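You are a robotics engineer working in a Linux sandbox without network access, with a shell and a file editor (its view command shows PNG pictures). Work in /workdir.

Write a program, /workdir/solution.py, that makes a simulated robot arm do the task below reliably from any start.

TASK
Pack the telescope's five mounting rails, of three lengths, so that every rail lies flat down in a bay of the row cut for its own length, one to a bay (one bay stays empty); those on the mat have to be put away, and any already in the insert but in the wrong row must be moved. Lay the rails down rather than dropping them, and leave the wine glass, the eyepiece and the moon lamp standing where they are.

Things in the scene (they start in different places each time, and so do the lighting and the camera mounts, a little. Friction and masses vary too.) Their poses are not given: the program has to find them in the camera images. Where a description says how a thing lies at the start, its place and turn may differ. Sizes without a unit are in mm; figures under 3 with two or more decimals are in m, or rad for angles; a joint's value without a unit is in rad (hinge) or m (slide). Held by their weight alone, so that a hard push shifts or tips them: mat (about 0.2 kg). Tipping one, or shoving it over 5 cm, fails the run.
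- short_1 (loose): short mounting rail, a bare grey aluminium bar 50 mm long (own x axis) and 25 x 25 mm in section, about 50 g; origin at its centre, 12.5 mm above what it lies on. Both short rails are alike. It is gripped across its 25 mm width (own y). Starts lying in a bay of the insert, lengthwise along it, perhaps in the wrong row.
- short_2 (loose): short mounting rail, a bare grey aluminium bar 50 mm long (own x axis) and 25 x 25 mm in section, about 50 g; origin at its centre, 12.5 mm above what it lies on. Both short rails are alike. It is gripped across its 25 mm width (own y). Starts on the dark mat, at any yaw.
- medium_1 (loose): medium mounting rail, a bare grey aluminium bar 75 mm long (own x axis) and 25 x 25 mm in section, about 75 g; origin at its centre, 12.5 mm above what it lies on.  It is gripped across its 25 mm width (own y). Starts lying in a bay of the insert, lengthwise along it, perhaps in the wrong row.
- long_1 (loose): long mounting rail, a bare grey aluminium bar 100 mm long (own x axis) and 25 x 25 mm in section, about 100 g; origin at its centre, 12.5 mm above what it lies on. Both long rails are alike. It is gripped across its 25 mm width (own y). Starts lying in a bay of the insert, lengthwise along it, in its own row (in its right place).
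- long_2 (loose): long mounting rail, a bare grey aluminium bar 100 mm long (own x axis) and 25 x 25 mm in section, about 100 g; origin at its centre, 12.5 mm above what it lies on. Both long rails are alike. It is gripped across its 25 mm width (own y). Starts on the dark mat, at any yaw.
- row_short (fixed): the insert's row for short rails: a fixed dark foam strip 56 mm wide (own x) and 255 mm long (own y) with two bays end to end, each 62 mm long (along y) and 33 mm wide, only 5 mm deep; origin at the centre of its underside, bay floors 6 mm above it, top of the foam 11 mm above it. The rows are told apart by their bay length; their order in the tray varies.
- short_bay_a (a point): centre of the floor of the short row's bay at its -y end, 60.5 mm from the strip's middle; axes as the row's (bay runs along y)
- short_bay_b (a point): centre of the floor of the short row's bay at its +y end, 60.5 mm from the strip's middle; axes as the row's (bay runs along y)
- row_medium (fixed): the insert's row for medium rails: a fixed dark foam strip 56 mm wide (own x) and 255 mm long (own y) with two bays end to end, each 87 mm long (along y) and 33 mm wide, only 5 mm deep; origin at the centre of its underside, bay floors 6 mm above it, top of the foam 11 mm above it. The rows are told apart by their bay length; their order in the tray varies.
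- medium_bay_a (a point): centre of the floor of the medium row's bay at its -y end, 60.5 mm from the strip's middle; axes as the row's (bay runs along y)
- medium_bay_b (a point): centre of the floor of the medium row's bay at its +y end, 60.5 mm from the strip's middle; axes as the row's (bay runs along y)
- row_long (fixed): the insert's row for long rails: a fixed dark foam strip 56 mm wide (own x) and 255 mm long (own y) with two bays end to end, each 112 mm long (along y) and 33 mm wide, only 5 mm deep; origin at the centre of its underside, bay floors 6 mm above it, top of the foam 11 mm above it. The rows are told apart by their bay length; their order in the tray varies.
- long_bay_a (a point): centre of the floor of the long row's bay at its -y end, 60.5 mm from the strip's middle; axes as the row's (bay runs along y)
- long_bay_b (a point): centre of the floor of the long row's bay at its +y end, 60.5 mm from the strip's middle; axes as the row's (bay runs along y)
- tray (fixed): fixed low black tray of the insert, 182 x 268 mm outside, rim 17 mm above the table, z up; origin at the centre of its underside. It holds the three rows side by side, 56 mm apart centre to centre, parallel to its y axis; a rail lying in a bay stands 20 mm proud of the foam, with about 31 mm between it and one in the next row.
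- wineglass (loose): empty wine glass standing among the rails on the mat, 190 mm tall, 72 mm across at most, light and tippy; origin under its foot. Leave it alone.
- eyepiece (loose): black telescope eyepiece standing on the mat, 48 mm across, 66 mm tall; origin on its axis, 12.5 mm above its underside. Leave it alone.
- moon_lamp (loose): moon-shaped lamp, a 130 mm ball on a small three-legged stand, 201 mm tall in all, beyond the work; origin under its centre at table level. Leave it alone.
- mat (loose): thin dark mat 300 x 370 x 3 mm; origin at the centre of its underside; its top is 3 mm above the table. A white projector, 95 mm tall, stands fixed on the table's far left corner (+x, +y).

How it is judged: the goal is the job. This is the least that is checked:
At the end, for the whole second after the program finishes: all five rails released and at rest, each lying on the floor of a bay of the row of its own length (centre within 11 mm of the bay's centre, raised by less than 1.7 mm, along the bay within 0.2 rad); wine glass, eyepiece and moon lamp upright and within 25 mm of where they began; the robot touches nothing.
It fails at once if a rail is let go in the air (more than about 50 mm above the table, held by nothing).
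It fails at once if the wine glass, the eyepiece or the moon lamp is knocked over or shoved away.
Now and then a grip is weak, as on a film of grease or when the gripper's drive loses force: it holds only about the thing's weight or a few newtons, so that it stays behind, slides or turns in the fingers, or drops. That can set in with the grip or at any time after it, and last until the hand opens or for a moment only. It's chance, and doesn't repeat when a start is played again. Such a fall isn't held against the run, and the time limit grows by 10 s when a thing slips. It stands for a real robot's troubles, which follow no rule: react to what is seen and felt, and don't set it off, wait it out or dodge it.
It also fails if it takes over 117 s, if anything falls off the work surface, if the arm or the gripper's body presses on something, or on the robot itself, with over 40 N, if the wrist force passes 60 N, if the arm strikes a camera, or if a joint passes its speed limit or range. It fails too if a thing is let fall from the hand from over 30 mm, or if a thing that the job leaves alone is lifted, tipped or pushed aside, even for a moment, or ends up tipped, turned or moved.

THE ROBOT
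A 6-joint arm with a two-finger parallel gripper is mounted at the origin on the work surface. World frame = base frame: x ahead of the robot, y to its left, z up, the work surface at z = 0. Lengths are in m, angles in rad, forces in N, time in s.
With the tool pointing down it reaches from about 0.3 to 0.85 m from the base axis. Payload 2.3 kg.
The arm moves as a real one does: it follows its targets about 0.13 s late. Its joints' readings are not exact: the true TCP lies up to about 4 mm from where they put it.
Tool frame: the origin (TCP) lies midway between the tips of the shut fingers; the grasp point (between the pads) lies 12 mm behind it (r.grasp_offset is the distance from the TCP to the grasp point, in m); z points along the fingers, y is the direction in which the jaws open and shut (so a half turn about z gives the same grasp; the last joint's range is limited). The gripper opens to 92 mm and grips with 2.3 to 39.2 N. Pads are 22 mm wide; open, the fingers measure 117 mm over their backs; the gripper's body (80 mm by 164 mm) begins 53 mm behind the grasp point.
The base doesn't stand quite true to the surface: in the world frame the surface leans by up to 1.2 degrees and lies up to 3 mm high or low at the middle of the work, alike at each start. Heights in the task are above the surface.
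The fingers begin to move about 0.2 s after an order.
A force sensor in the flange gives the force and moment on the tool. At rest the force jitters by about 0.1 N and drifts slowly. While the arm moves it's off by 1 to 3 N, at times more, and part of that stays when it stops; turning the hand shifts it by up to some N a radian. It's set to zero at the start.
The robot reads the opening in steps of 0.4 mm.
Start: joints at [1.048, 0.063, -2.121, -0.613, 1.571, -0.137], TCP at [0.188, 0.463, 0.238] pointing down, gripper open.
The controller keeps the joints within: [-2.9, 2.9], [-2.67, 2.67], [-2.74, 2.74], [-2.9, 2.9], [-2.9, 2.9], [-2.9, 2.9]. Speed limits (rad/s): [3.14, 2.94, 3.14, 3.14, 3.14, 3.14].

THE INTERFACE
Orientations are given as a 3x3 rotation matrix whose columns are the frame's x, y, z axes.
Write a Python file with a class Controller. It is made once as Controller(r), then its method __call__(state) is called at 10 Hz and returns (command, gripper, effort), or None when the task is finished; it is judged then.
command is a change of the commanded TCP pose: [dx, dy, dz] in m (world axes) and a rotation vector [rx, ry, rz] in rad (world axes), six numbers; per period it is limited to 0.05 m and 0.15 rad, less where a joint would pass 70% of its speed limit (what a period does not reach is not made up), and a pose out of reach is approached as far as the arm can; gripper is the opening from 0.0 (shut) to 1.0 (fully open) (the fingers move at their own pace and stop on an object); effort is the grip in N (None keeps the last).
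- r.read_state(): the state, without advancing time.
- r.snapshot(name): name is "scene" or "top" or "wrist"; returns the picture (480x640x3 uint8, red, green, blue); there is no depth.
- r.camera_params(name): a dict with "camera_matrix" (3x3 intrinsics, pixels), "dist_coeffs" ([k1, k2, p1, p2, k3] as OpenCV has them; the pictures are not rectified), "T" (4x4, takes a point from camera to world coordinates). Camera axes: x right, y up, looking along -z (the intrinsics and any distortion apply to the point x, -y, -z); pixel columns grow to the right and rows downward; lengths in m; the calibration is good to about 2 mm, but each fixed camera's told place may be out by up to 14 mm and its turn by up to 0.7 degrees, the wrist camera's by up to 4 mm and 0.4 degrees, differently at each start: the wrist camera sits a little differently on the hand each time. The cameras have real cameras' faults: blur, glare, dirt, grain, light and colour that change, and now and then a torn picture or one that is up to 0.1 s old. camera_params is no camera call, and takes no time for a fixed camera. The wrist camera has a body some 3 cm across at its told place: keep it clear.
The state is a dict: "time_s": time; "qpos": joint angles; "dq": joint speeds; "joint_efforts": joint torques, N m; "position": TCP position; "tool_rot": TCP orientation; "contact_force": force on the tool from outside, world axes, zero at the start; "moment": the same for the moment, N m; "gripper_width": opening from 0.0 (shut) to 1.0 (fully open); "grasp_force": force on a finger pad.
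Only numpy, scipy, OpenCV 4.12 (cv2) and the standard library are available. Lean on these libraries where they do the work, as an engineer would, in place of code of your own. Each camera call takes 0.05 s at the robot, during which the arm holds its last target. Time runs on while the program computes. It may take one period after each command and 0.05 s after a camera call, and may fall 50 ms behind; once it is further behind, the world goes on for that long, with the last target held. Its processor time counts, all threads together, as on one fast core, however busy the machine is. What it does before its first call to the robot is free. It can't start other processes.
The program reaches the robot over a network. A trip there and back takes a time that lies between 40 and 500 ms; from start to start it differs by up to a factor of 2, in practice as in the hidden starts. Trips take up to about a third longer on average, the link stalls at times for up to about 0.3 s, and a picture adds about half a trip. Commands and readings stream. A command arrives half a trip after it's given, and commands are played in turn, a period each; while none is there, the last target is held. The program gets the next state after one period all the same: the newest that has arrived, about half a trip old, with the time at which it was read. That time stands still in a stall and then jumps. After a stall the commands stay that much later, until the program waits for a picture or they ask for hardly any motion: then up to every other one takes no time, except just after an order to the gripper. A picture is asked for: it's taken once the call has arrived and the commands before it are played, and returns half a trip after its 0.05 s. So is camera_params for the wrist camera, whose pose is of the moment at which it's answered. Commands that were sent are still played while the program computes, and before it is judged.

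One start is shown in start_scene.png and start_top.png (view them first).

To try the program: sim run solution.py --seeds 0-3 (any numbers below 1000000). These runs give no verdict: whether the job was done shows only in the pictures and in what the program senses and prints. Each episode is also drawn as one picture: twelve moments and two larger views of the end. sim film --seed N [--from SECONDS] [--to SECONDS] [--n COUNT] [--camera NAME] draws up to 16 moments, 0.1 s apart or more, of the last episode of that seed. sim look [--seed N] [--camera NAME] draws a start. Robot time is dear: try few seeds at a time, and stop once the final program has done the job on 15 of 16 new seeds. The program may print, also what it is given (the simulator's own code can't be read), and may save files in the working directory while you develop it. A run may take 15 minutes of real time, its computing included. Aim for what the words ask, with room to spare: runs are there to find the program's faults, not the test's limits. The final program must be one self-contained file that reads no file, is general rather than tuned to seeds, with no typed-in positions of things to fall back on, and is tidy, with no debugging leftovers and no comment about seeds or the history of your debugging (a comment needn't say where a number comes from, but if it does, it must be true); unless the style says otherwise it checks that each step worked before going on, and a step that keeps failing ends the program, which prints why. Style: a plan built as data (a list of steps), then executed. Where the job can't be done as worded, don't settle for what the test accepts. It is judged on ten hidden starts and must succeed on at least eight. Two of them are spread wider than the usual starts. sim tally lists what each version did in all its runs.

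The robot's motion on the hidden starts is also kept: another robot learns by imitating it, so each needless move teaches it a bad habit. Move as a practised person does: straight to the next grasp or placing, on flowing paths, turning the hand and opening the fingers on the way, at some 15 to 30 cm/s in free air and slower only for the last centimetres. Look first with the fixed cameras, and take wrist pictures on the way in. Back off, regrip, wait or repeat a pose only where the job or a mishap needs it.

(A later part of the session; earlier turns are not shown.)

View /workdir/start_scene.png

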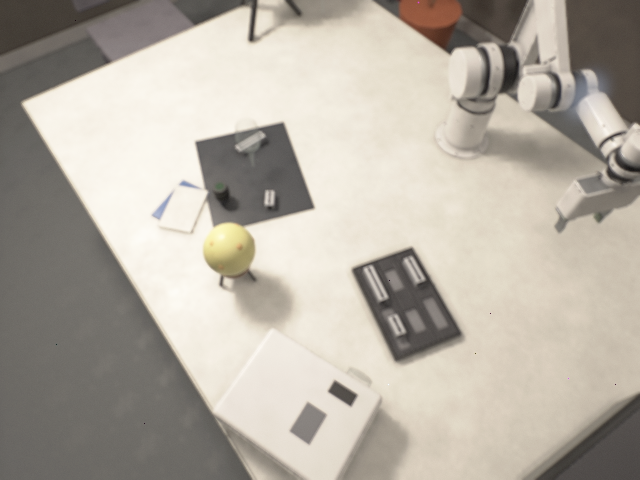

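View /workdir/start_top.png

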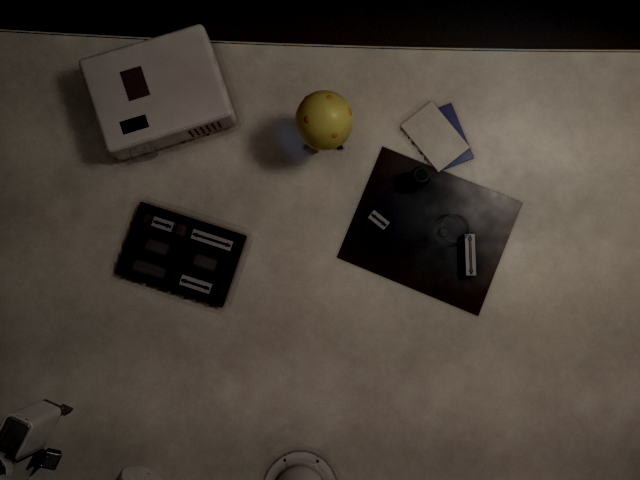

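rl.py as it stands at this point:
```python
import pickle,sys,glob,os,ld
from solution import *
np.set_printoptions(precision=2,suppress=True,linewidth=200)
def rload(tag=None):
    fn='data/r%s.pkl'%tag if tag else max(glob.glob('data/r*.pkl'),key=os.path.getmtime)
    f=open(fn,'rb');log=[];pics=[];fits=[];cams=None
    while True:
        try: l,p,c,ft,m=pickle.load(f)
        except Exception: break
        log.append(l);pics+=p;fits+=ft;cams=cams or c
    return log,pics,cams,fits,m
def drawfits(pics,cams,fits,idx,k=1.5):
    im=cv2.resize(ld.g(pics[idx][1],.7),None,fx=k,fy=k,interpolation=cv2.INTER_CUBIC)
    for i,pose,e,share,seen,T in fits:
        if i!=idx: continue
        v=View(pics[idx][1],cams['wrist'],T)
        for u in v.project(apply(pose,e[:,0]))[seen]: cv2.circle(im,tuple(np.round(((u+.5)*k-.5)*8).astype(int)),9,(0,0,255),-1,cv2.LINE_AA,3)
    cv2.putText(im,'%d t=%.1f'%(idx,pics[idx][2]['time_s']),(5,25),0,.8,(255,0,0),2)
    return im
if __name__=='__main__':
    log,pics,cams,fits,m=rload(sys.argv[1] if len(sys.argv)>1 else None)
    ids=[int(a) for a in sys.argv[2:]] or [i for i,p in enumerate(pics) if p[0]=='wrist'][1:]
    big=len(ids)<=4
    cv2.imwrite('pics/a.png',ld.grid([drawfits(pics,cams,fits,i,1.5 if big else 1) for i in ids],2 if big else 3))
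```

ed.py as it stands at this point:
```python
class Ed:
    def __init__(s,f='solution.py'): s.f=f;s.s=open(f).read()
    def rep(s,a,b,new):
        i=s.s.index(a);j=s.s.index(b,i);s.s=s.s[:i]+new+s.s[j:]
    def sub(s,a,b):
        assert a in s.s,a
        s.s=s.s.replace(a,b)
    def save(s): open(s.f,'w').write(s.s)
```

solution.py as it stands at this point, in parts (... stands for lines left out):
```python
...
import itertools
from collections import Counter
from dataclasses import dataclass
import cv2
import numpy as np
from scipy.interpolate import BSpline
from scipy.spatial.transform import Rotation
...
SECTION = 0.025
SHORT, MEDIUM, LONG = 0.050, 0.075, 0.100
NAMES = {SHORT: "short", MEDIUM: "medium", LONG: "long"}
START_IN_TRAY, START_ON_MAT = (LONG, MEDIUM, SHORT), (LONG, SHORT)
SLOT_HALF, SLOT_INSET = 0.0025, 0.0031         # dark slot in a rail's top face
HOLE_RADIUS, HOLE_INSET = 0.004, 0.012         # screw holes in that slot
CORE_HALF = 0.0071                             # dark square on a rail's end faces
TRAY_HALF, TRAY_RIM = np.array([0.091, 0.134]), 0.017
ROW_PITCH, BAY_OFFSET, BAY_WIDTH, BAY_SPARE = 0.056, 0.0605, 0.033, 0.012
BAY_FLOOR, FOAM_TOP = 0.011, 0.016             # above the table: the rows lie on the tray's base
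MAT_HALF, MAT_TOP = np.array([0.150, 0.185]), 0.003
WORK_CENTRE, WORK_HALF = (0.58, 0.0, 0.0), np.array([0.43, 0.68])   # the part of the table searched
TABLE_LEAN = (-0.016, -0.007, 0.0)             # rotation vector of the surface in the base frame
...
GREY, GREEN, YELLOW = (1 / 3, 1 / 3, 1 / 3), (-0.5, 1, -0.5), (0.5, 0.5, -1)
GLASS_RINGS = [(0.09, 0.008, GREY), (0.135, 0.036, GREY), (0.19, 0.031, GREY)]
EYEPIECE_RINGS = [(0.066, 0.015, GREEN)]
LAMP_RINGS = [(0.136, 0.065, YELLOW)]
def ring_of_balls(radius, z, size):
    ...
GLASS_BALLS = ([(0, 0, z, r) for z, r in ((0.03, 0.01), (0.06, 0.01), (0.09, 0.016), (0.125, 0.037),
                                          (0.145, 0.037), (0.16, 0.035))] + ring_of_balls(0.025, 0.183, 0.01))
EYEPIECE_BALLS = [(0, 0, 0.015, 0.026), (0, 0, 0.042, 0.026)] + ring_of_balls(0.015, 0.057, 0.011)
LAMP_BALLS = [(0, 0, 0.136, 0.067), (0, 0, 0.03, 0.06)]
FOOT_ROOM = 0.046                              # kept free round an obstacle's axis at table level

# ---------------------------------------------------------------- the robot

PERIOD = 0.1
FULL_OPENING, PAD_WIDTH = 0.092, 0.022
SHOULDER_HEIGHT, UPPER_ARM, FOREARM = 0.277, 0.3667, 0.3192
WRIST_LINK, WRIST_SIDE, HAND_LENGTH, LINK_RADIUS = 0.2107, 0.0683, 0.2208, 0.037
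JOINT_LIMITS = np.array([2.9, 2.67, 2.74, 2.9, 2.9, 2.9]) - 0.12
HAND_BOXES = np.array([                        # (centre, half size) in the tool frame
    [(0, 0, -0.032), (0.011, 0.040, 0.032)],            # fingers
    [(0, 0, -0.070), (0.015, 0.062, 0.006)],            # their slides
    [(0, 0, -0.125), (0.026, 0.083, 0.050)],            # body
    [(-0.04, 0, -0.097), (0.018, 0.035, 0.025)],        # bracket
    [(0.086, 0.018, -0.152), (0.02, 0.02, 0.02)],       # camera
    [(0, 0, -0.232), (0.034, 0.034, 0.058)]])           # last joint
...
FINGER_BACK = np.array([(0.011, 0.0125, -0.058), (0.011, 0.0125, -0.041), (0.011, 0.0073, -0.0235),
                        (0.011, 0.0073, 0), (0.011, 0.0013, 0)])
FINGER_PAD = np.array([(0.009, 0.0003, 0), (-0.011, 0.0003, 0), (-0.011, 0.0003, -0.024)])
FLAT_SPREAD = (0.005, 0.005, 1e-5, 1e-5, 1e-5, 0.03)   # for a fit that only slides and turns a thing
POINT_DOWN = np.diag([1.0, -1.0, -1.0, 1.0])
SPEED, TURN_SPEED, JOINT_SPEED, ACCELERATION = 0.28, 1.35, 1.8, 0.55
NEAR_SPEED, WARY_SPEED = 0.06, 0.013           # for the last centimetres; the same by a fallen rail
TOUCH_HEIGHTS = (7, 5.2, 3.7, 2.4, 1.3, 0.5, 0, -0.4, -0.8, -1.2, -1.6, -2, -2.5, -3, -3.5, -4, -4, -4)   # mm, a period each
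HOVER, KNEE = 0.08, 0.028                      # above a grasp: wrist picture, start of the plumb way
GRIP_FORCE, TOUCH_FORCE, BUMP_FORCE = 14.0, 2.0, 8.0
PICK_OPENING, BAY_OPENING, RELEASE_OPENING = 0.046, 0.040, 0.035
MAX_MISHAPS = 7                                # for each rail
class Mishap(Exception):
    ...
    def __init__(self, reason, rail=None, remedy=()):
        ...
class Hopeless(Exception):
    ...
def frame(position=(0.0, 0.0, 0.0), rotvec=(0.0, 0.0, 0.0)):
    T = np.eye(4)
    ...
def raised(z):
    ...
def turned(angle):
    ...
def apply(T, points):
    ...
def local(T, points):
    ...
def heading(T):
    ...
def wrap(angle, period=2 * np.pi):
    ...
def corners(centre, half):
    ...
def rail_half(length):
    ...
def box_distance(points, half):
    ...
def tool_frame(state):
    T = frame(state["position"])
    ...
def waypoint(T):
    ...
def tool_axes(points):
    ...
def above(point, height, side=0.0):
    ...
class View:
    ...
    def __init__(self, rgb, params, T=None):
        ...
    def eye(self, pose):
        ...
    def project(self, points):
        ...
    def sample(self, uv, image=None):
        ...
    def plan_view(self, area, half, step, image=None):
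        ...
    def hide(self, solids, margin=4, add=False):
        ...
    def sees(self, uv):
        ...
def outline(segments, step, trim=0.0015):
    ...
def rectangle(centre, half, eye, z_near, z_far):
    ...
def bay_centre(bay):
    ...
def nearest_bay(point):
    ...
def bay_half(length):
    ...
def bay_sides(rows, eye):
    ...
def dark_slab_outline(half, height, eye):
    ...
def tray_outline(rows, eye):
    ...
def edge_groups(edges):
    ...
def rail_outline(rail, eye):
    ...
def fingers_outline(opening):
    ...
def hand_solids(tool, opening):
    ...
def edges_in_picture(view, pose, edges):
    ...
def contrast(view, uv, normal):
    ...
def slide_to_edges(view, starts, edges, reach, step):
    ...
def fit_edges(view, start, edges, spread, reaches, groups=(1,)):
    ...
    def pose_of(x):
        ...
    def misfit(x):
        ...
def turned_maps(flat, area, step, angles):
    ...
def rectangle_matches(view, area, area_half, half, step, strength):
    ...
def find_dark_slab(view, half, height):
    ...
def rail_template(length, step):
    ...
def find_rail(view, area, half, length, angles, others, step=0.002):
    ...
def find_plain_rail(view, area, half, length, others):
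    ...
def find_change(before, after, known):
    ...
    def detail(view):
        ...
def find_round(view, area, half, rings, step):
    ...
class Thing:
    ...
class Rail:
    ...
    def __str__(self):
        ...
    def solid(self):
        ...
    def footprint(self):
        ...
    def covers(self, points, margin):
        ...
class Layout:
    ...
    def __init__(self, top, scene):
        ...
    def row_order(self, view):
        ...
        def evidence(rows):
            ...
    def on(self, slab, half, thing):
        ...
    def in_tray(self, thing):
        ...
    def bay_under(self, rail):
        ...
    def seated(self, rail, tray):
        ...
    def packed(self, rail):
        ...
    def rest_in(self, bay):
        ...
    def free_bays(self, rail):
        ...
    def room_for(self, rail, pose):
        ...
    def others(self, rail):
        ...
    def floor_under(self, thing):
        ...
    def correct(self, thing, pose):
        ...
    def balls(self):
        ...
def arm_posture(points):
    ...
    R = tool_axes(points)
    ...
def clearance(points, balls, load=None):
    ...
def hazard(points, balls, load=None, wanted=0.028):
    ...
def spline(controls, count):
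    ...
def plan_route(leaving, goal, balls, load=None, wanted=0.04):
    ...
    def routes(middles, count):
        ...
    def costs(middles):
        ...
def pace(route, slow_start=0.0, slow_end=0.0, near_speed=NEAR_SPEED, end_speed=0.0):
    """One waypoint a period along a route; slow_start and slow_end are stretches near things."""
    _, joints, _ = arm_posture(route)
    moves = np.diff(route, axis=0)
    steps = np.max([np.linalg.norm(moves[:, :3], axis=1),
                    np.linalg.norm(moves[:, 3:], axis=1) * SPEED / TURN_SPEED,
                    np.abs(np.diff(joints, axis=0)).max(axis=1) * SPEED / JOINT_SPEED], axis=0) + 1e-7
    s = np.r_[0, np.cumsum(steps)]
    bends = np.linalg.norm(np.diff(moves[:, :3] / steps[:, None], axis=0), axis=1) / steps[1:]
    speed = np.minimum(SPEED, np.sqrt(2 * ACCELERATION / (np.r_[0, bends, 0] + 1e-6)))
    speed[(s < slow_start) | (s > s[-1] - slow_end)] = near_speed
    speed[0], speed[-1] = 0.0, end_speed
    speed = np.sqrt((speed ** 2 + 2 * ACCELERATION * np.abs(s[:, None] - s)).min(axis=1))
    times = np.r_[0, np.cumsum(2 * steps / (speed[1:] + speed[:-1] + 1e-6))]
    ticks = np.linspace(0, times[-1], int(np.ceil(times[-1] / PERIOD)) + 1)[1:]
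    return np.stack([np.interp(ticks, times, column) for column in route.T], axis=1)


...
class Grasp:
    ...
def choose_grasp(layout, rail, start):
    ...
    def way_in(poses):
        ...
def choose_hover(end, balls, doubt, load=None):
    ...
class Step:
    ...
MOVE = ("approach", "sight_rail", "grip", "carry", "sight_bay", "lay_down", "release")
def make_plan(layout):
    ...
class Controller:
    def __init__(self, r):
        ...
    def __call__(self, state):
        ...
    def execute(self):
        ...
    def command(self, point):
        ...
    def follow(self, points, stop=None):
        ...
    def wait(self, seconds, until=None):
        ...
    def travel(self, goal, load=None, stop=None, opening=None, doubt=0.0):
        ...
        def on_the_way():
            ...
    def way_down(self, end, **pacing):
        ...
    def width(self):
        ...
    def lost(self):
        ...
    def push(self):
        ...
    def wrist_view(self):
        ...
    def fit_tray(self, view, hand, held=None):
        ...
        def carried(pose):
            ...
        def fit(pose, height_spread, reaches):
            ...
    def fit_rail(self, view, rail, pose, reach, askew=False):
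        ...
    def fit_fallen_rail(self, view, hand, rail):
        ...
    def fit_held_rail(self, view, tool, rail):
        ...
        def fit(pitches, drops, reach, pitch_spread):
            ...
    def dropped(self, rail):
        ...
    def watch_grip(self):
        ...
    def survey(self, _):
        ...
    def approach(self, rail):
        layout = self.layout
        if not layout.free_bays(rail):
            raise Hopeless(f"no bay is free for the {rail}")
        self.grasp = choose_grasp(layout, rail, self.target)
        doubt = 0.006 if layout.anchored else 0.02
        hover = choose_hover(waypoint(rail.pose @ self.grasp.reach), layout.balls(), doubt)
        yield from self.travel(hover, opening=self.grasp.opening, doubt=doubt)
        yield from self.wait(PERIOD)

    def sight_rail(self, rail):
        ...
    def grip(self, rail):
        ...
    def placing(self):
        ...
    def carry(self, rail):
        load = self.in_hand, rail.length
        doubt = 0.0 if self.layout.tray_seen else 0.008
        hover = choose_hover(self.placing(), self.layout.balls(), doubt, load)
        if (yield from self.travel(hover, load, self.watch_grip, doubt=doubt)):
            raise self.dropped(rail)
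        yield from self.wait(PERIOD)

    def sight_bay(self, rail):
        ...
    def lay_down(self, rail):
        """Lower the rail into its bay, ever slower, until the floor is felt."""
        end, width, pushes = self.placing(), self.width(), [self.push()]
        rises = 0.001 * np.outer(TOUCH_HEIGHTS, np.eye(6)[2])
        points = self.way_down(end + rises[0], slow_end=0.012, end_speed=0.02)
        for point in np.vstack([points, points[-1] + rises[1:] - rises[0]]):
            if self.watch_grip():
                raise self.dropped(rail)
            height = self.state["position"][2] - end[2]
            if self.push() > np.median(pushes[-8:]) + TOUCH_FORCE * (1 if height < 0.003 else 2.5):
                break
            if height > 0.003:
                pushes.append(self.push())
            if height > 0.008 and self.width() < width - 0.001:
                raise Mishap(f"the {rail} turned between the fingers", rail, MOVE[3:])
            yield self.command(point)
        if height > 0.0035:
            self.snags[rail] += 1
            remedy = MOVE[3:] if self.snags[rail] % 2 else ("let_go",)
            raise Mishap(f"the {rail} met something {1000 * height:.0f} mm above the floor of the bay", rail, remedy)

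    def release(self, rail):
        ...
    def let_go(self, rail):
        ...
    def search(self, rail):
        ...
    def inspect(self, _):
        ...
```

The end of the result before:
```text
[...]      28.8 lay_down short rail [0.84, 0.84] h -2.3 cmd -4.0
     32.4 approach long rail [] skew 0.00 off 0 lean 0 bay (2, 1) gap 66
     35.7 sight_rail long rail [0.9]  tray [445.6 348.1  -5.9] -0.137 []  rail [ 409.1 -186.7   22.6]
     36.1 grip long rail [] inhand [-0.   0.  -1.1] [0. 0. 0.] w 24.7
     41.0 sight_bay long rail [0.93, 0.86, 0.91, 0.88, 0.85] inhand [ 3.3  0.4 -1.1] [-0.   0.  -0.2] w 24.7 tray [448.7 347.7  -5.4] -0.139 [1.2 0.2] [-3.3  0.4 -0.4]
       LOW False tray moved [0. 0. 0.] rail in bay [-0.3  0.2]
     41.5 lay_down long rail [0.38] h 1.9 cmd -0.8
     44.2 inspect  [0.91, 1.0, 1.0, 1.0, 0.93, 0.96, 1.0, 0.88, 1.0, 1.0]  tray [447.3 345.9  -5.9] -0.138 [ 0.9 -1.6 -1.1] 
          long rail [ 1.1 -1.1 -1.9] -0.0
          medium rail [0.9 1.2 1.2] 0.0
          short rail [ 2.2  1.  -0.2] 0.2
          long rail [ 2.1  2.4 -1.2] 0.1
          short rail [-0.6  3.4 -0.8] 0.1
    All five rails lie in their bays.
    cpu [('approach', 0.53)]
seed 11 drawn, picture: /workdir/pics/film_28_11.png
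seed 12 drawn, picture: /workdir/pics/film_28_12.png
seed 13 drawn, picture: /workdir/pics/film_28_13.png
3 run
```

```bash
cd /workdir; python3 - <<'E'
s=open('/workdir/dev.py').read()
s=s.replace("""        end, width, pushes = self.placing()""","""        import copy;s0=self.state
        view,tool,hand=self.wrist_view();keep=self.layout;old=keep.tray.pose.copy();k=keep.rails.index(rail)
        self.layout=copy.deepcopy(keep);r2=self.layout.rails[k];r2.pose=tool@self.in_hand
        ok=self.fit_tray(view,hand+[r2.solid()],r2)
        print('   AGAIN',ok,'tray moved',np.round(local(old,self.layout.tray.pose[:3,3])*1e3,1),'arm moved',np.round((self.state['position']-s0['position'])*1e3,1),np.round(s0['dq'],3))
        self.layout=keep
        end, width, pushes = self.placing()""")
open('/workdir/dev.py','w').write(s)
E
sim run dev.py --seeds 14-15 | cut -c1-210; python3 - <<'E'
from rl import *
log,pics,*_=rload()
on=0
for i,(st,tg,op,n,c) in enumerate(log):
    if 22<st['time_s']<36 and (n=='lay_down' or (n=='carry' and log[min(i+5,len(log)-1)][3]=='lay_down')): print('%.2f'%st['time_s'],n,tg[:3]*1e3,st['position']*1e3,'q1 %.2f'%(st['qpos'][0]*1e3))
E
```

```text
seed 14: ran (48.43 s, 0.9 s of it while the program computed)
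  peaks (forces smoothed over 0.04 s; joint_speed as a share of its limit): {'wrist_N': 8.45, 'joint_speed': 0.3}
  printed:
      0.1 survey  [0.91, 0.86, 1.0, 1.0, 1.0, 1.0, 1.0, 1.0, 0.93] (0.1, 0.05, 0.075)3[ 1.  28.6  1.  79. ]
    tag 17300
      0.3 approach medium rail [] skew 0.00 off 0 lean 0 bay (2, 1) gap 192
      3.9 sight_rail medium rail [0.76, 0.97, 0.75, 0.97]  tray [648.4 135.1  -1.9] 0.220 [-0.4]  rail [581.2 181.3  20.3]
      4.2 grip medium rail [] inhand [ 0.  -0.   0.5] [0. 0. 0.] w 25.1
      7.4 sight_bay medium rail [0.83, 0.82, 0.83] inhand [ 0.5 -0.1  0.5] [-0.  -0.   0.2] w 25.1 tray [648.1 136.8  -2. ] 0.216 [] [ 0.5  0.1 -0.8]
       AGAIN True tray moved [-0.  -0.1 -0. ] arm moved [ 0.4  0.1 -0.3] [-0.001  0.     0.001  0.005  0.     0.001]
       LOW True tray moved [-0.7 -0.9 -0. ] rail in bay [0.1 0.1]
      7.7 lay_down medium rail [0.8, 0.82, 0.7, 0.69] h -1.1 cmd -4.0
     11.4 approach short rail [] skew 0.00 off 0 lean 0 bay (1, -1) gap 31
     13.0 sight_rail short rail [0.8, 1.0, 0.95, 0.84, 0.95]  tray [648.  135.4  -3.3] 0.218 [-2.6 -1.5]  rail [715.6  88.1  21.1]
     13.4 grip short rail [] inhand [ 0.  -0.   0.3] [0. 0. 0.] w 25.1
     16.4 sight_bay short rail [0.85, 0.81, 0.98, 0.78] inhand [ 0.5 -0.2  0.3] [-0.  -0.   0.5] w 25.1 tray [648.3 135.9  -3.4] 0.218 [-0.1] [ 0.5  0.2 -1. ]
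       AGAIN True tray moved [-1.  -0.1 -0.3] arm moved [ 0.1  0.1 -0.3] [ 0.001 -0.     0.007 -0.     0.005  0.009]
       LOW True tray moved [-1.7 -0.7 -0. ] rail in bay [0.1 0. ]
     16.9 lay_down short rail [0.78, 0.99, 0.8, 0.71, 0.72] h 0.1 cmd -2.5
     20.3 approach short rail [] skew 0.00 off -2 lean -20 bay (1, 1) gap 29
     22.6 sight_rail short rail [1.0]  tray [648.3 135.9  -3.4] 0.218 []  rail [ 526.2 -228.    18.3]
     23.0 grip short rail [] inhand [ 2.2 -0.  -0.1] [0. 0. 0.] w 25.1
     27.3 sight_bay short rail [0.91, 0.82, 0.97, 0.83] inhand [ 3.  -0.1 -0.4] [ 0.1 -0.   0.3] w 25.1 tray [648.2 137.3  -3. ] 0.220 [0.8] [0.9 0.1 0.2]
       AGAIN True tray moved [-1.  -0.7 -0.2] arm moved [ 0.2 -0.   0.2] [-0.001  0.     0.001  0.003 -0.006 -0.003]
       LOW True tray moved [-2.  -0.7 -0.4] rail in bay [0.1 0.4]
     27.7 lay_down short rail [0.87, 0.97, 0.89, 0.86, 0.87, 0.83] h -1.1 cmd -3.5
     31.5 approach long rail [] skew 0.68 off 1 lean 8 bay (0, 1) gap 30
     35.5 sight_rail long rail [1.0]  tray [648.2 137.3  -3. ] 0.220 [-0.9]  rail [ 452.2 -361.2   20.7]
     35.8 grip long rail [] inhand [-1.  -0.  -0.6] [0. 0. 0.] w 27.0
     41.0 sight_bay long rail [0.91, 0.58, 0.93, 0.84, 0.61] inhand [-2.5  0.1 -0.9] [-1.3 -0.   7.4] w 27.0 tray [646.6 139.5  -1.9] 0.221 [3.5] [-1.6 -0.1  4.6]
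       AGAIN True tray moved [-0.4 -3.1  0.1] arm moved [ 0.1 -0.   0.1] [ 0.001  0.001 -0.001 -0.002 -0.004  0.007]
       LOW True tray moved [-1.2 -3.  -0. ] rail in bay [0.3 0. ]
     41.4 lay_down long rail [0.68, 0.95, 1.0, 0.67, 0.42, 0.41] h -2.2 cmd -4.0
     45.2 inspect  [0.78, 0.95, 0.99, 1.0, 1.0, 0.74, 0.97, 0.95, 1.0, 1.0, 1.0]  tray [647.7 134.2  -2.9] 0.210 [-0.2 -2.3 -2.2 -0.8] 
          long rail [ 2.  -1.6 -1. ] -0.4
          medium rail [2.4 1.5 0.6] 0.2
          short rail [ 3.5  0.9 -1.6] 0.9
          long rail [ 1.1  3.1 -1.2] -0.1
          short rail [ 3.4  3.1 -0.2] 0.5
    All five rails lie in their bays.
    cpu [('approach', 0.47), ('approach', 0.15)]
seed 15: ran (51.93 s, 0.97 s of it while the program computed)
  peaks (forces smoothed over 0.04 s; joint_speed as a share of its limit): {'wrist_N': 17.07, 'joint_speed': 0.44}
  printed:
      0.2 survey  [0.88, 0.96, 1.0, 1.0, 1.0, 1.0, 1.0, 0.86, 0.98] (0.075, 0.05, 0.1)3[ 1.  22.1  1.  88. ]
    tag 17146
      0.6 approach short rail [] skew 0.00 off 0 lean 0 bay (1, -1) gap 171
      4.1 sight_rail short rail [0.9, 0.94, 0.92, 0.88, 0.9]  tray [473.  180.9  -1.9] -0.267 [ 1. -1.]  rail [403.4 136.9  20.7]
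      4.7 grip short rail [] inhand [ 0.  -0.   0.9] [0. 0. 0.] w 25.1
      7.7 sight_bay short rail [0.86, 0.59, 0.97, 0.6] inhand [-0.2 -0.3  0.9] [ 0. -0. -0.] w 25.1 tray [473.  180.7  -2.4] -0.268 [-1.1] [-0.2  0.3 -1.6]
       AGAIN True tray moved [-0.6 -0.1 -0.3] arm moved [ 1.  -0.1  0.7] [ 0.    -0.005  0.006 -0.    -0.    -0.001]
       LOW True tray moved [-0.6  0.1 -0. ] rail in bay [ 0.3 -0. ]
      8.4 lay_down short rail [0.62, 1.0, 0.6, 0.5, 0.5] h -0.9 cmd -4.0
     12.7 approach medium rail [] skew 0.00 off 0 lean 0 bay (0, 1) gap 190
     14.3 sight_rail medium rail [0.83, 0.99, 0.85, 0.97]  tray [473.4 181.5  -2.7] -0.272 [-0.6]  rail [545.7 236.6  20.1]
     14.8 grip medium rail [] inhand [ 0.  -0.   0.5] [0. 0. 0.] w 26.7
     18.1 sight_bay medium rail [0.87, 0.8, 0.81] inhand [-2.9 -0.2  0.5] [ 0.  -0.   0.4] w 24.7 tray [470.3 181.4  -2.7] -0.269 [] [-2.9  0.2 -1.6]
       AGAIN True tray moved [ 0.4 -0.2 -0. ] arm moved [-0.8 -0.  -0.7] [-0.     0.008  0.001 -0.009 -0.002  0.003]
       LOW True tray moved [ 0.6  7.4 -0. ] rail in bay [-0. -0.]
     18.5 lay_down medium rail [0.79, 0.79, 0.68, 0.73] h 0.4 cmd -2.0
     22.2 approach short rail [] skew 0.00 off 2 lean 20 bay (1, 1) gap 41
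     25.8 sight_rail short rail [0.98]  tray [470.3 181.4  -2.7] -0.269 []  rail [ 345.5 -341.7   21.3]
     26.3 grip short rail [] inhand [-2.2 -0.   0.2] [0. 0. 0.] w 25.1
     31.5 sight_bay short rail [0.89, 0.59, 0.93, 0.59] inhand [-2.2 -0.5  0.2] [ 0.   0.  -0.1] w 25.1 tray [472.6 182.8  -2.6] -0.261 [0.3] [ 0.   0.5 -2.3]
       AGAIN True tray moved [-0.3 -2.1 -0.6] arm moved [-0.1  0.1 -0. ] [ 0.     0.001 -0.001  0.001 -0.001  0.004]
       LOW True tray moved [-2.  -3.6 -0. ] rail in bay [-0.  0.]
     31.9 lay_down short rail [0.7, 1.0, 0.72, 0.67, 0.66] h -1.8 cmd -4.0
     36.5 approach long rail [] skew 0.00 off -7 lean 30 bay (2, 1) gap 16
     39.0 sight_rail long rail [0.92]  tray [472.6 182.8  -2.6] -0.261 []  rail [ 519.7 -204.2   20.4]
     39.5 grip long rail [] inhand [-5.1  0.   5.5] [ 0. -0. -0.] w 24.7
     43.9 sight_bay long rail [0.88, 0.75, 0.92, 0.99, 0.81] inhand [-2.9 -0.1  4.2] [ 0.1 -0.   0.2] w 24.7 tray [471.3 182.3  -4. ] -0.262 [-1.8 -3.5] [-2.6 -0.1 -1.3]
       AGAIN True tray moved [ 0.3 -1.8 -0.8] arm moved [ 0.2  0.8 -0.4] [ 0.001  0.    -0.001  0.012  0.     0.005]
       LOW True tray moved [-0.4  0.4 -0.6] rail in bay [0.1 0.1]
     44.4 lay_down long rail [0.83, 0.91, 1.0, 0.81, 0.46, 0.97, 0.47] h 0.6 cmd -2.0
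     48.3 inspect  [0.88, 0.85, 1.0, 1.0, 1.0, 0.88, 0.85, 1.0, 1.0, 1.0, 1.0]  tray [473.3 181.5  -3.6] -0.268 [-0.5  1.   1.   0. ] 
          long rail [ 0.3  2.1 -0.8] 0.0
          medium rail [-0.4  0.8  0.7] 0.5
          short rail [ 2.6  1.1 -1.5] 0.7
          long rail [-0.4  2.8  0.7] 0.5
          short rail [ 1.4  3.1 -0.1] 0.6
    All five rails lie in their bays.
    cpu [('approach', 0.49)]
seed 14 drawn, picture: /workdir/pics/film_30_14.png
seed 15 drawn, picture: /workdir/pics/film_30_15.png
2 run
26.84 carry [622.82 190.38  99.51] [586.94  81.98  98.46] q1 126.56
26.92 carry [627.28 202.66  99.67] [592.13 101.33  98.57] q1 156.56
27.02 carry [629.31 208.22  99.75] [601.01 129.6   98.84] q1 202.68
27.12 carry [630.98 212.77  99.81] [609.65 154.81  99.11] q1 244.76
27.23 carry [630.98 212.77  99.81] [617.72 178.2   99.17] q1 283.54
27.32 lay_down [631.2  211.85  97.73] [622.88 193.3   99.09] q1 308.35
28.12 lay_down [631.81 209.24  91.7 ] [631.28 212.84 100.51] q1 340.15
28.23 lay_down [632.78 205.05  81.51] [631.25 213.02 100.41] q1 340.43
28.30 lay_down [634.01 199.81  67.02] [631.17 213.05 100.2 ] q1 340.50
28.38 lay_down [634.85 196.25  52.79] [631.34 213.12  99.33] q1 340.51
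28.52 lay_down [635.2  194.82  42.62] [633.26 211.04  93.34] q1 336.73
28.62 lay_down [635.33 194.28  36.44] [633.65 206.66  83.1 ] q1 330.43
28.71 lay_down [635.39 194.03  31.07] [634.07 201.73  69.59] q1 323.32
28.82 lay_down [635.4  193.98  27.14] [634.12 196.99  51.84] q1 316.59
28.83 lay_down [635.4  193.98  27.14] [634.09 196.74  50.69] q1 316.26
28.83 lay_down [635.4  193.98  27.14] [634.09 196.74  50.69] q1 316.26
29.11 lay_down [635.4  193.98  27.14] [634.57 194.44  31.99] q1 312.76
29.23 lay_down [635.4  193.98  25.34] [635.08 194.51  31.26] q1 312.62
29.72 lay_down [635.4  193.98  23.84] [635.59 194.4   27.5 ] q1 312.22
29.82 lay_down [635.4  193.98  22.54] [635.6  194.41  27.51] q1 312.25
29.90 lay_down [635.4  193.98  21.44] [635.74 194.44  27.6 ] q1 312.22
30.02 lay_down [635.4  193.98  20.64] [635.92 194.49  26.48] q1 312.22
30.12 lay_down [635.4  193.98  20.14] [635.64 194.4   24.22] q1 312.21
30.23 lay_down [635.4  193.98  19.74] [635.47 194.39  22.62] q1 312.28
30.32 lay_down [635.4  193.98  19.34] [635.54 194.37  21.65] q1 312.22
30.43 lay_down [635.4  193.98  18.94] [635.61 194.4   21.05] q1 312.24
30.52 lay_down [635.4  193.98  18.54] [635.65 194.4   20.7 ] q1 312.21
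30.62 lay_down [635.4  193.98  18.14] [635.68 194.41  20.36] q1 312.21
30.73 lay_down [635.4  193.98  17.64] [635.69 194.4   19.98] q1 312.20
30.82 lay_down [635.4  193.98  17.14] [635.65 194.42  19.58] q1 312.23
30.92 lay_down [635.4  193.98  16.64] [635.63 194.4   19.14] q1 312.21
```

```bash
cd /workdir; python3 - <<'E'
from ed import Ed
e=Ed();rep,sub=e.rep,e.sub
sub("    speed[0], speed[-1] = 0.0, end_speed\n","    speed = np.minimum(speed, end_speed + 0.01 + 10 * (s[-1] - s))      # ease into the end\n    speed[0], speed[-1] = 0.0, end_speed\n")
sub("        yield from self.wait(PERIOD)\n","        yield from self.wait(SETTLE)\n")
sub("PERIOD = 0.1\n","PERIOD = 0.1\nSETTLE = 0.2                                   # for the arm to catch up before a wrist picture\n")
e.save()
E
cat > faults.py <<'E'


_Log=Controller
class Controller(_Log):
    def __init__(s,r):
        super().__init__(r);s.todo=list(FAULTS);real=s.carry;s.hit=set()
        def carry(rail):
            if not s.todo or rail in s.hit:
                yield from real(rail);return
            s.hit.add(rail);kind=s.todo.pop(0);L=s.layout;T=L.tray.pose;print('   FAULT',kind,rail)
            if kind=='behind':
                s.opening=.029;yield from s.wait(.4);s.last_held=tool_frame(s.state)
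                yield from s.follow(pace(spline(np.array([s.target,above(s.target,.02),above(s.target,.045)]),30)))
                s.opening=0;yield from s.wait(.3);raise s.dropped(rail)
            free=[(r,e) for r in range(3) for e in(-1,1) if L.room_for(rail,L.rest_in((r,e)))]
            pose={'table':T@frame((-.16,-.02,.03),(0,0,.9)),
                  'roll':T@frame((-.17,.04,.04),(0,0,.3))@frame(rotvec=(.92,0,0)),
                  'rollmat':L.floor_under(rail)@frame((0,0,.04))@frame(rotvec=(.92,0,0)),
                  'foam':L.rest_in(free[0])@frame((0,.006,.022),(0,0,.35)),
                  'lip':L.rest_in(free[0])@frame((0,.008,.012)),
                  'rim':T@frame((-.105,.03,.04),(0,0,.2)),
                  'edge':T@frame((-.095,.0,.042),(0,0,1.5)),
                  'across':L.rest_in(free[0])@frame((0,0,.03),(0,0,1.2))}[kind]
            if kind=='rollmat': pose=L.mat.pose@frame((-.11,.14,.043),(0,0,-.3))@frame(rotvec=(-.92,0,0))
            end=min((waypoint(pose@turned(t)@s.grasp.hold) for t in(0,np.pi)),key=lambda p:abs(p[3]-s.target[3]))
            up=end.copy();up[2]=.1;up[5]=0
            yield from s.travel(up);yield from s.follow(pace(spline(np.array([up,(up+end)/2,end]),40)));yield from s.wait(.2)
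            s.opening=.06;yield from s.wait(.7)
            up[:2]+=(.02,.03);mid=end.copy();mid[2]+=.05;s.way_out=[]
            yield from s.follow(pace(spline(np.array([end,mid,up]),40)));s.opening=0;yield from s.wait(.5)
            s.last_held=tool_frame(s.state);raise s.dropped(rail)
        s.carry=carry
E
mk(){ (cat solution.py devtail.py; echo "FAULTS=$1"; cat faults.py) > dev.py; }; mk "('behind','foam','table')"; sim run dev.py --seeds 16 | cut -c1-190;  mk "('roll','edge','rim')"; sim run dev.py --seeds 17 | cut -c1-190
```

```text
seed 16: ran (60.78 s, 1.62 s of it while the program computed)
  peaks (forces smoothed over 0.04 s; joint_speed as a share of its limit): {'wrist_N': 12.33, 'joint_speed': 0.36}
  printed:
      0.1 survey  [0.88, 1.0, 0.98, 1.0, 1.0, 0.98, 0.95, 1.0, 0.94] (0.05, 0.1, 0.075)3[ 0.  28.   1.  78.2]
    tag 16521
      0.5 approach short rail [] skew 0.00 off 0 lean 0 bay (0, 1) gap 179
      4.0 sight_rail short rail [0.91, 1.0, 0.92, 1.0]  tray [564.  212.9  -5.7] -0.087 [-0.8]  rail [568.2 274.4  16.6]
      4.4 grip short rail [] inhand [ 0.  -0.   0.6] [0. 0. 0.] w 25.1
       FAULT behind short rail
    7.5 s, carry: the short rail slipped out of the hand
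      7.5 approach short rail [] skew 0.00 off 0 lean 0 bay (0, 1) gap 179
      8.4 sight_rail short rail [0.87, 0.87, 0.96, 0.97]  tray [563.8 212.4  -5.7] -0.087 []  rail [569.1 274.3  16.2]
      8.8 grip short rail [] inhand [ 0.  -0.   0.6] [0. 0. 0.] w 25.1
     12.2 sight_bay short rail [0.91, 0.93, 0.93] inhand [-0.9 -0.4  0.6] [-0.  -0.   0.2] w 25.1 tray [563.6 212.5  -5.7] -0.087 [] [-0.9  0.4 -0.5]
     12.5 lay_down short rail [] h -0.3 cmd -3.0
     15.1 approach short rail [] skew -0.68 off -2 lean -15 bay (0, -1) gap 35
     19.0 sight_rail short rail [1.0]  tray [563.6 212.5  -5.7] -0.087   rail [ 480.6 -332.7   20.3]
     19.3 grip short rail [] inhand [-2.2 -0.  -0.1] [0. 0. 0.] w 25.9
       FAULT foam short rail
    27.3 s, carry: the short rail slipped out of the hand
     27.3 approach short rail [] skew 0.00 off -8 lean -20 bay (0, -1) gap 130
     27.9 sight_rail short rail [0.82, 1.0, 0.81, 1.0]  tray [564.5 212.7  -5.4] -0.088 [0.7]  rail [497.4 164.4  21. ]
    28.2 s, sight_rail: the short rail came to lie elsewhere
     28.2 approach short rail [] skew 0.00 off 0 lean 0 bay (0, -1) gap 160
     29.5 sight_rail short rail [0.75, 1.0, 0.79, 0.97]  tray [564.7 212.8  -5. ] -0.091 [1.4]  rail [497.6 163.9  21.3]
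     29.8 grip short rail [] inhand [-0.   0.   0.3] [0. 0. 0.] w 25.1
     34.4 sight_bay short rail [0.86, 0.82, 1.0, 1.0, 0.83] inhand [-0.2 -0.3  0.3] [ 0.  -0.   0.2] w 25.1 tray [563.8 212.5  -4.8] -0.090 [0.  0.4] [ 0.2 -0.3  0.6]
     34.8 lay_down short rail [] h -1.1 cmd -4.0
     37.7 approach long rail [] skew 0.00 off 0 lean 0 bay (1, 1) gap 24
     40.3 sight_rail long rail [0.99]  tray [563.8 212.5  -4.8] -0.090   rail [ 648.7 -127.5   16.4]
     40.7 grip long rail [] inhand [ 0.  -0.  -1.4] [0. 0. 0.] w 25.1
       FAULT table long rail
    48.1 s, carry: the long rail slipped out of the hand
     48.1 approach long rail [] skew 0.00 off 0 lean 0 bay (1, 1) gap 248
     48.8 sight_rail long rail [0.83]  tray [563.8 212.5  -4.8] -0.090   rail [408.4 203.9   7.3]
    49.1 s, sight_rail: the long rail came to lie elsewhere
     49.1 approach long rail [] skew 0.00 off 0 lean 0 bay (1, 1) gap 229
     50.1 sight_rail long rail [0.89]  tray [563.8 212.5  -4.8] -0.090   rail [407.8 203.8   5.6]
     50.4 grip long rail [] inhand [ 0.  -0.  -1.4] [0. 0. 0.] w 25.1
     54.2 sight_bay long rail [0.89, 0.92, 0.95, 0.93] inhand [ 0.4 -0.  -1.4] [-0.   0.  -0.2] w 25.1 tray [563.8 212.4  -6. ] -0.086 [-3.3] [0.4 0.  2.4]
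     54.6 lay_down long rail [] h -1.3 cmd -4.0
     57.4 inspect  [0.78, 0.9, 0.96, 1.0, 1.0, 0.81, 0.9, 0.97, 1.0, 1.0, 0.83]  tray [564.8 212.9  -4.6] -0.087 [3.5 0.1 0.3 1.9] 
          long rail [-1.4 -0.8  2.4] 0.0
          medium rail [ 0.1 -1.5 -1. ] -0.1
          short rail [ 0.8  1.  -0.8] 0.1
          long rail [1.9 0.5 0.6] -0.0
          short rail [ 1.2  0.4 -0.8] -0.9
    All five rails lie in their bays.
    cpu [('approach', 0.5), ('approach', 0.15)]
seed 16 drawn, picture: /workdir/pics/film_31_16.png
1 run
seed 17: ran (68.94 s, 4.0 s of it while the program computed)
  peaks (forces smoothed over 0.04 s; joint_speed as a share of its limit): {'wrist_N': 4.47, 'joint_speed': 0.51}
  printed:
      0.1 survey  [0.73, 0.99, 1.0, 1.0, 0.96, 1.0, 1.0, 1.0, 0.95] (0.075, 0.1, 0.05)3[ 1.  25.3  1.  81.7]
    tag 17394
      0.6 approach medium rail [] skew 0.00 off 0 lean 0 bay (0, 1) gap 211
      4.3 sight_rail medium rail [0.91, 0.96, 0.89, 0.96]  tray [522.8 228.4  -4.4] -0.082 [1.]  rail [527.4 290.8  18.4]
      4.7 grip medium rail [] inhand [ 0.  -0.   1.2] [0. 0. 0.] w 25.1
       FAULT roll medium rail
    12.6 s, carry: the medium rail slipped out of the hand
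     12.6 approach short rail [] skew 0.00 off 0 lean 0 bay (2, -1) gap 193
     14.4 sight_rail short rail [0.79, 0.97, 0.96, 0.77, 0.96]  tray [523.7 227.2  -4. ] -0.080 [0.9 0.1]  rail [463.  172.   19.7]
     15.0 grip short rail [] inhand [ 0.  -0.   0.6] [0. 0. 0.] w 25.1
       FAULT edge short rail
    21.4 s, carry: the short rail slipped out of the hand
     21.4 approach short rail [] skew 0.00 off 0 lean 0 bay (2, 1) gap 227
     21.8 sight_rail short rail [0.85, 0.85, 0.45, 0.88, 0.87, 0.42]  tray [523.  228.3  -4.1] -0.079 []  rail [448.2 265.1  18.3]
    22.9 s, sight_rail: the short rail is not where it was expected
     22.9 search short rail [] 
     24.9 approach medium rail [] skew 0.00 off 17 lean 20 bay (0, 1) gap 285
     27.6 sight_rail medium rail [0.0, 0.27]  tray [523.  228.3  -4.1] -0.079   rail [377.1 311.2   5.7]
    28.7 s, sight_rail: the medium rail is not where it was expected
     28.7 search medium rail [] 
     30.5 approach medium rail [] skew 0.00 off 0 lean 0 bay (0, -1) gap 165
     33.8 sight_rail medium rail [0.86, 1.0, 0.84, 0.0, 0.82, 1.0, 0.85, 0.04]  tray [522.3 227.7  -3.3] -0.077 [0.5]  rail [459.7 152.8   9.6]
    34.9 s, sight_rail: the medium rail is not where it was expected
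     34.9 search medium rail [] 
     37.2 approach medium rail [] skew 0.00 off 0 lean 0 bay (0, -1) gap 164
     40.3 sight_rail medium rail [0.8, 1.0, 0.81, 0.04, 0.83, 1.0, 0.83, 0.0]  tray [522.4 227.5  -3.1] -0.077 [0.1]  rail [462.5 153.5  21.1]
    41.4 s, sight_rail: the medium rail is not where it was expected
     41.4 search medium rail [] 
     43.8 approach medium rail [] skew 0.00 off 0 lean 0 bay (0, -1) gap 165
     47.0 sight_rail medium rail [0.8, 1.0, 0.82, 0.04, 0.83, 1.0, 0.84, 0.0]  tray [522.4 227.5  -3.1] -0.076 [0.1]  rail [461.6 153.3  21.1]
    48.0 s, sight_rail: the medium rail is not where it was expected
     48.0 search medium rail [] 
     50.3 approach medium rail [] skew 0.00 off 0 lean 0 bay (0, -1) gap 163
     53.5 sight_rail medium rail [0.83, 0.98, 0.84, 0.0, 0.81, 0.99, 0.83, 0.0]  tray [522.4 227.3  -3. ] -0.077 [0.]  rail [461.5 149.1  21.3]
    54.7 s, sight_rail: the medium rail is not where it was expected
     54.7 search medium rail [] 
     57.0 approach medium rail [] skew 0.00 off 0 lean 0 bay (0, -1) gap 163
     60.4 sight_rail medium rail [0.83, 1.0, 0.85, 0.04, 0.86, 1.0, 0.86, 0.04]  tray [522.4 227.5  -3. ] -0.076 [0.1]  rail [463.6 153.8  21.2]
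    61.4 s, sight_rail: the medium rail is not where it was expected
     61.4 search medium rail [] 
     63.7 approach medium rail [] skew 0.00 off 0 lean 0 bay (0, -1) gap 164
     66.9 sight_rail medium rail [0.81, 1.0, 0.81, 0.68]  tray [522.6 227.6  -3.1] -0.076 [-0.1]  rail [516.2 260.3  12.5]
    67.4 s, sight_rail: the medium rail came to lie elsewhere
    Giving up: it keeps failing.
    cpu [('approach', 0.48), ('search', 0.17), ('approach', 0.25), ('approach', 0.25), ('search', 0.17), ('approach', 0.26), ('search', 0.17), ('approach', 0.26), ('search', 0.17), ('approac
seed 17 drawn, picture: /workdir/pics/film_32_17.png
1 run
```

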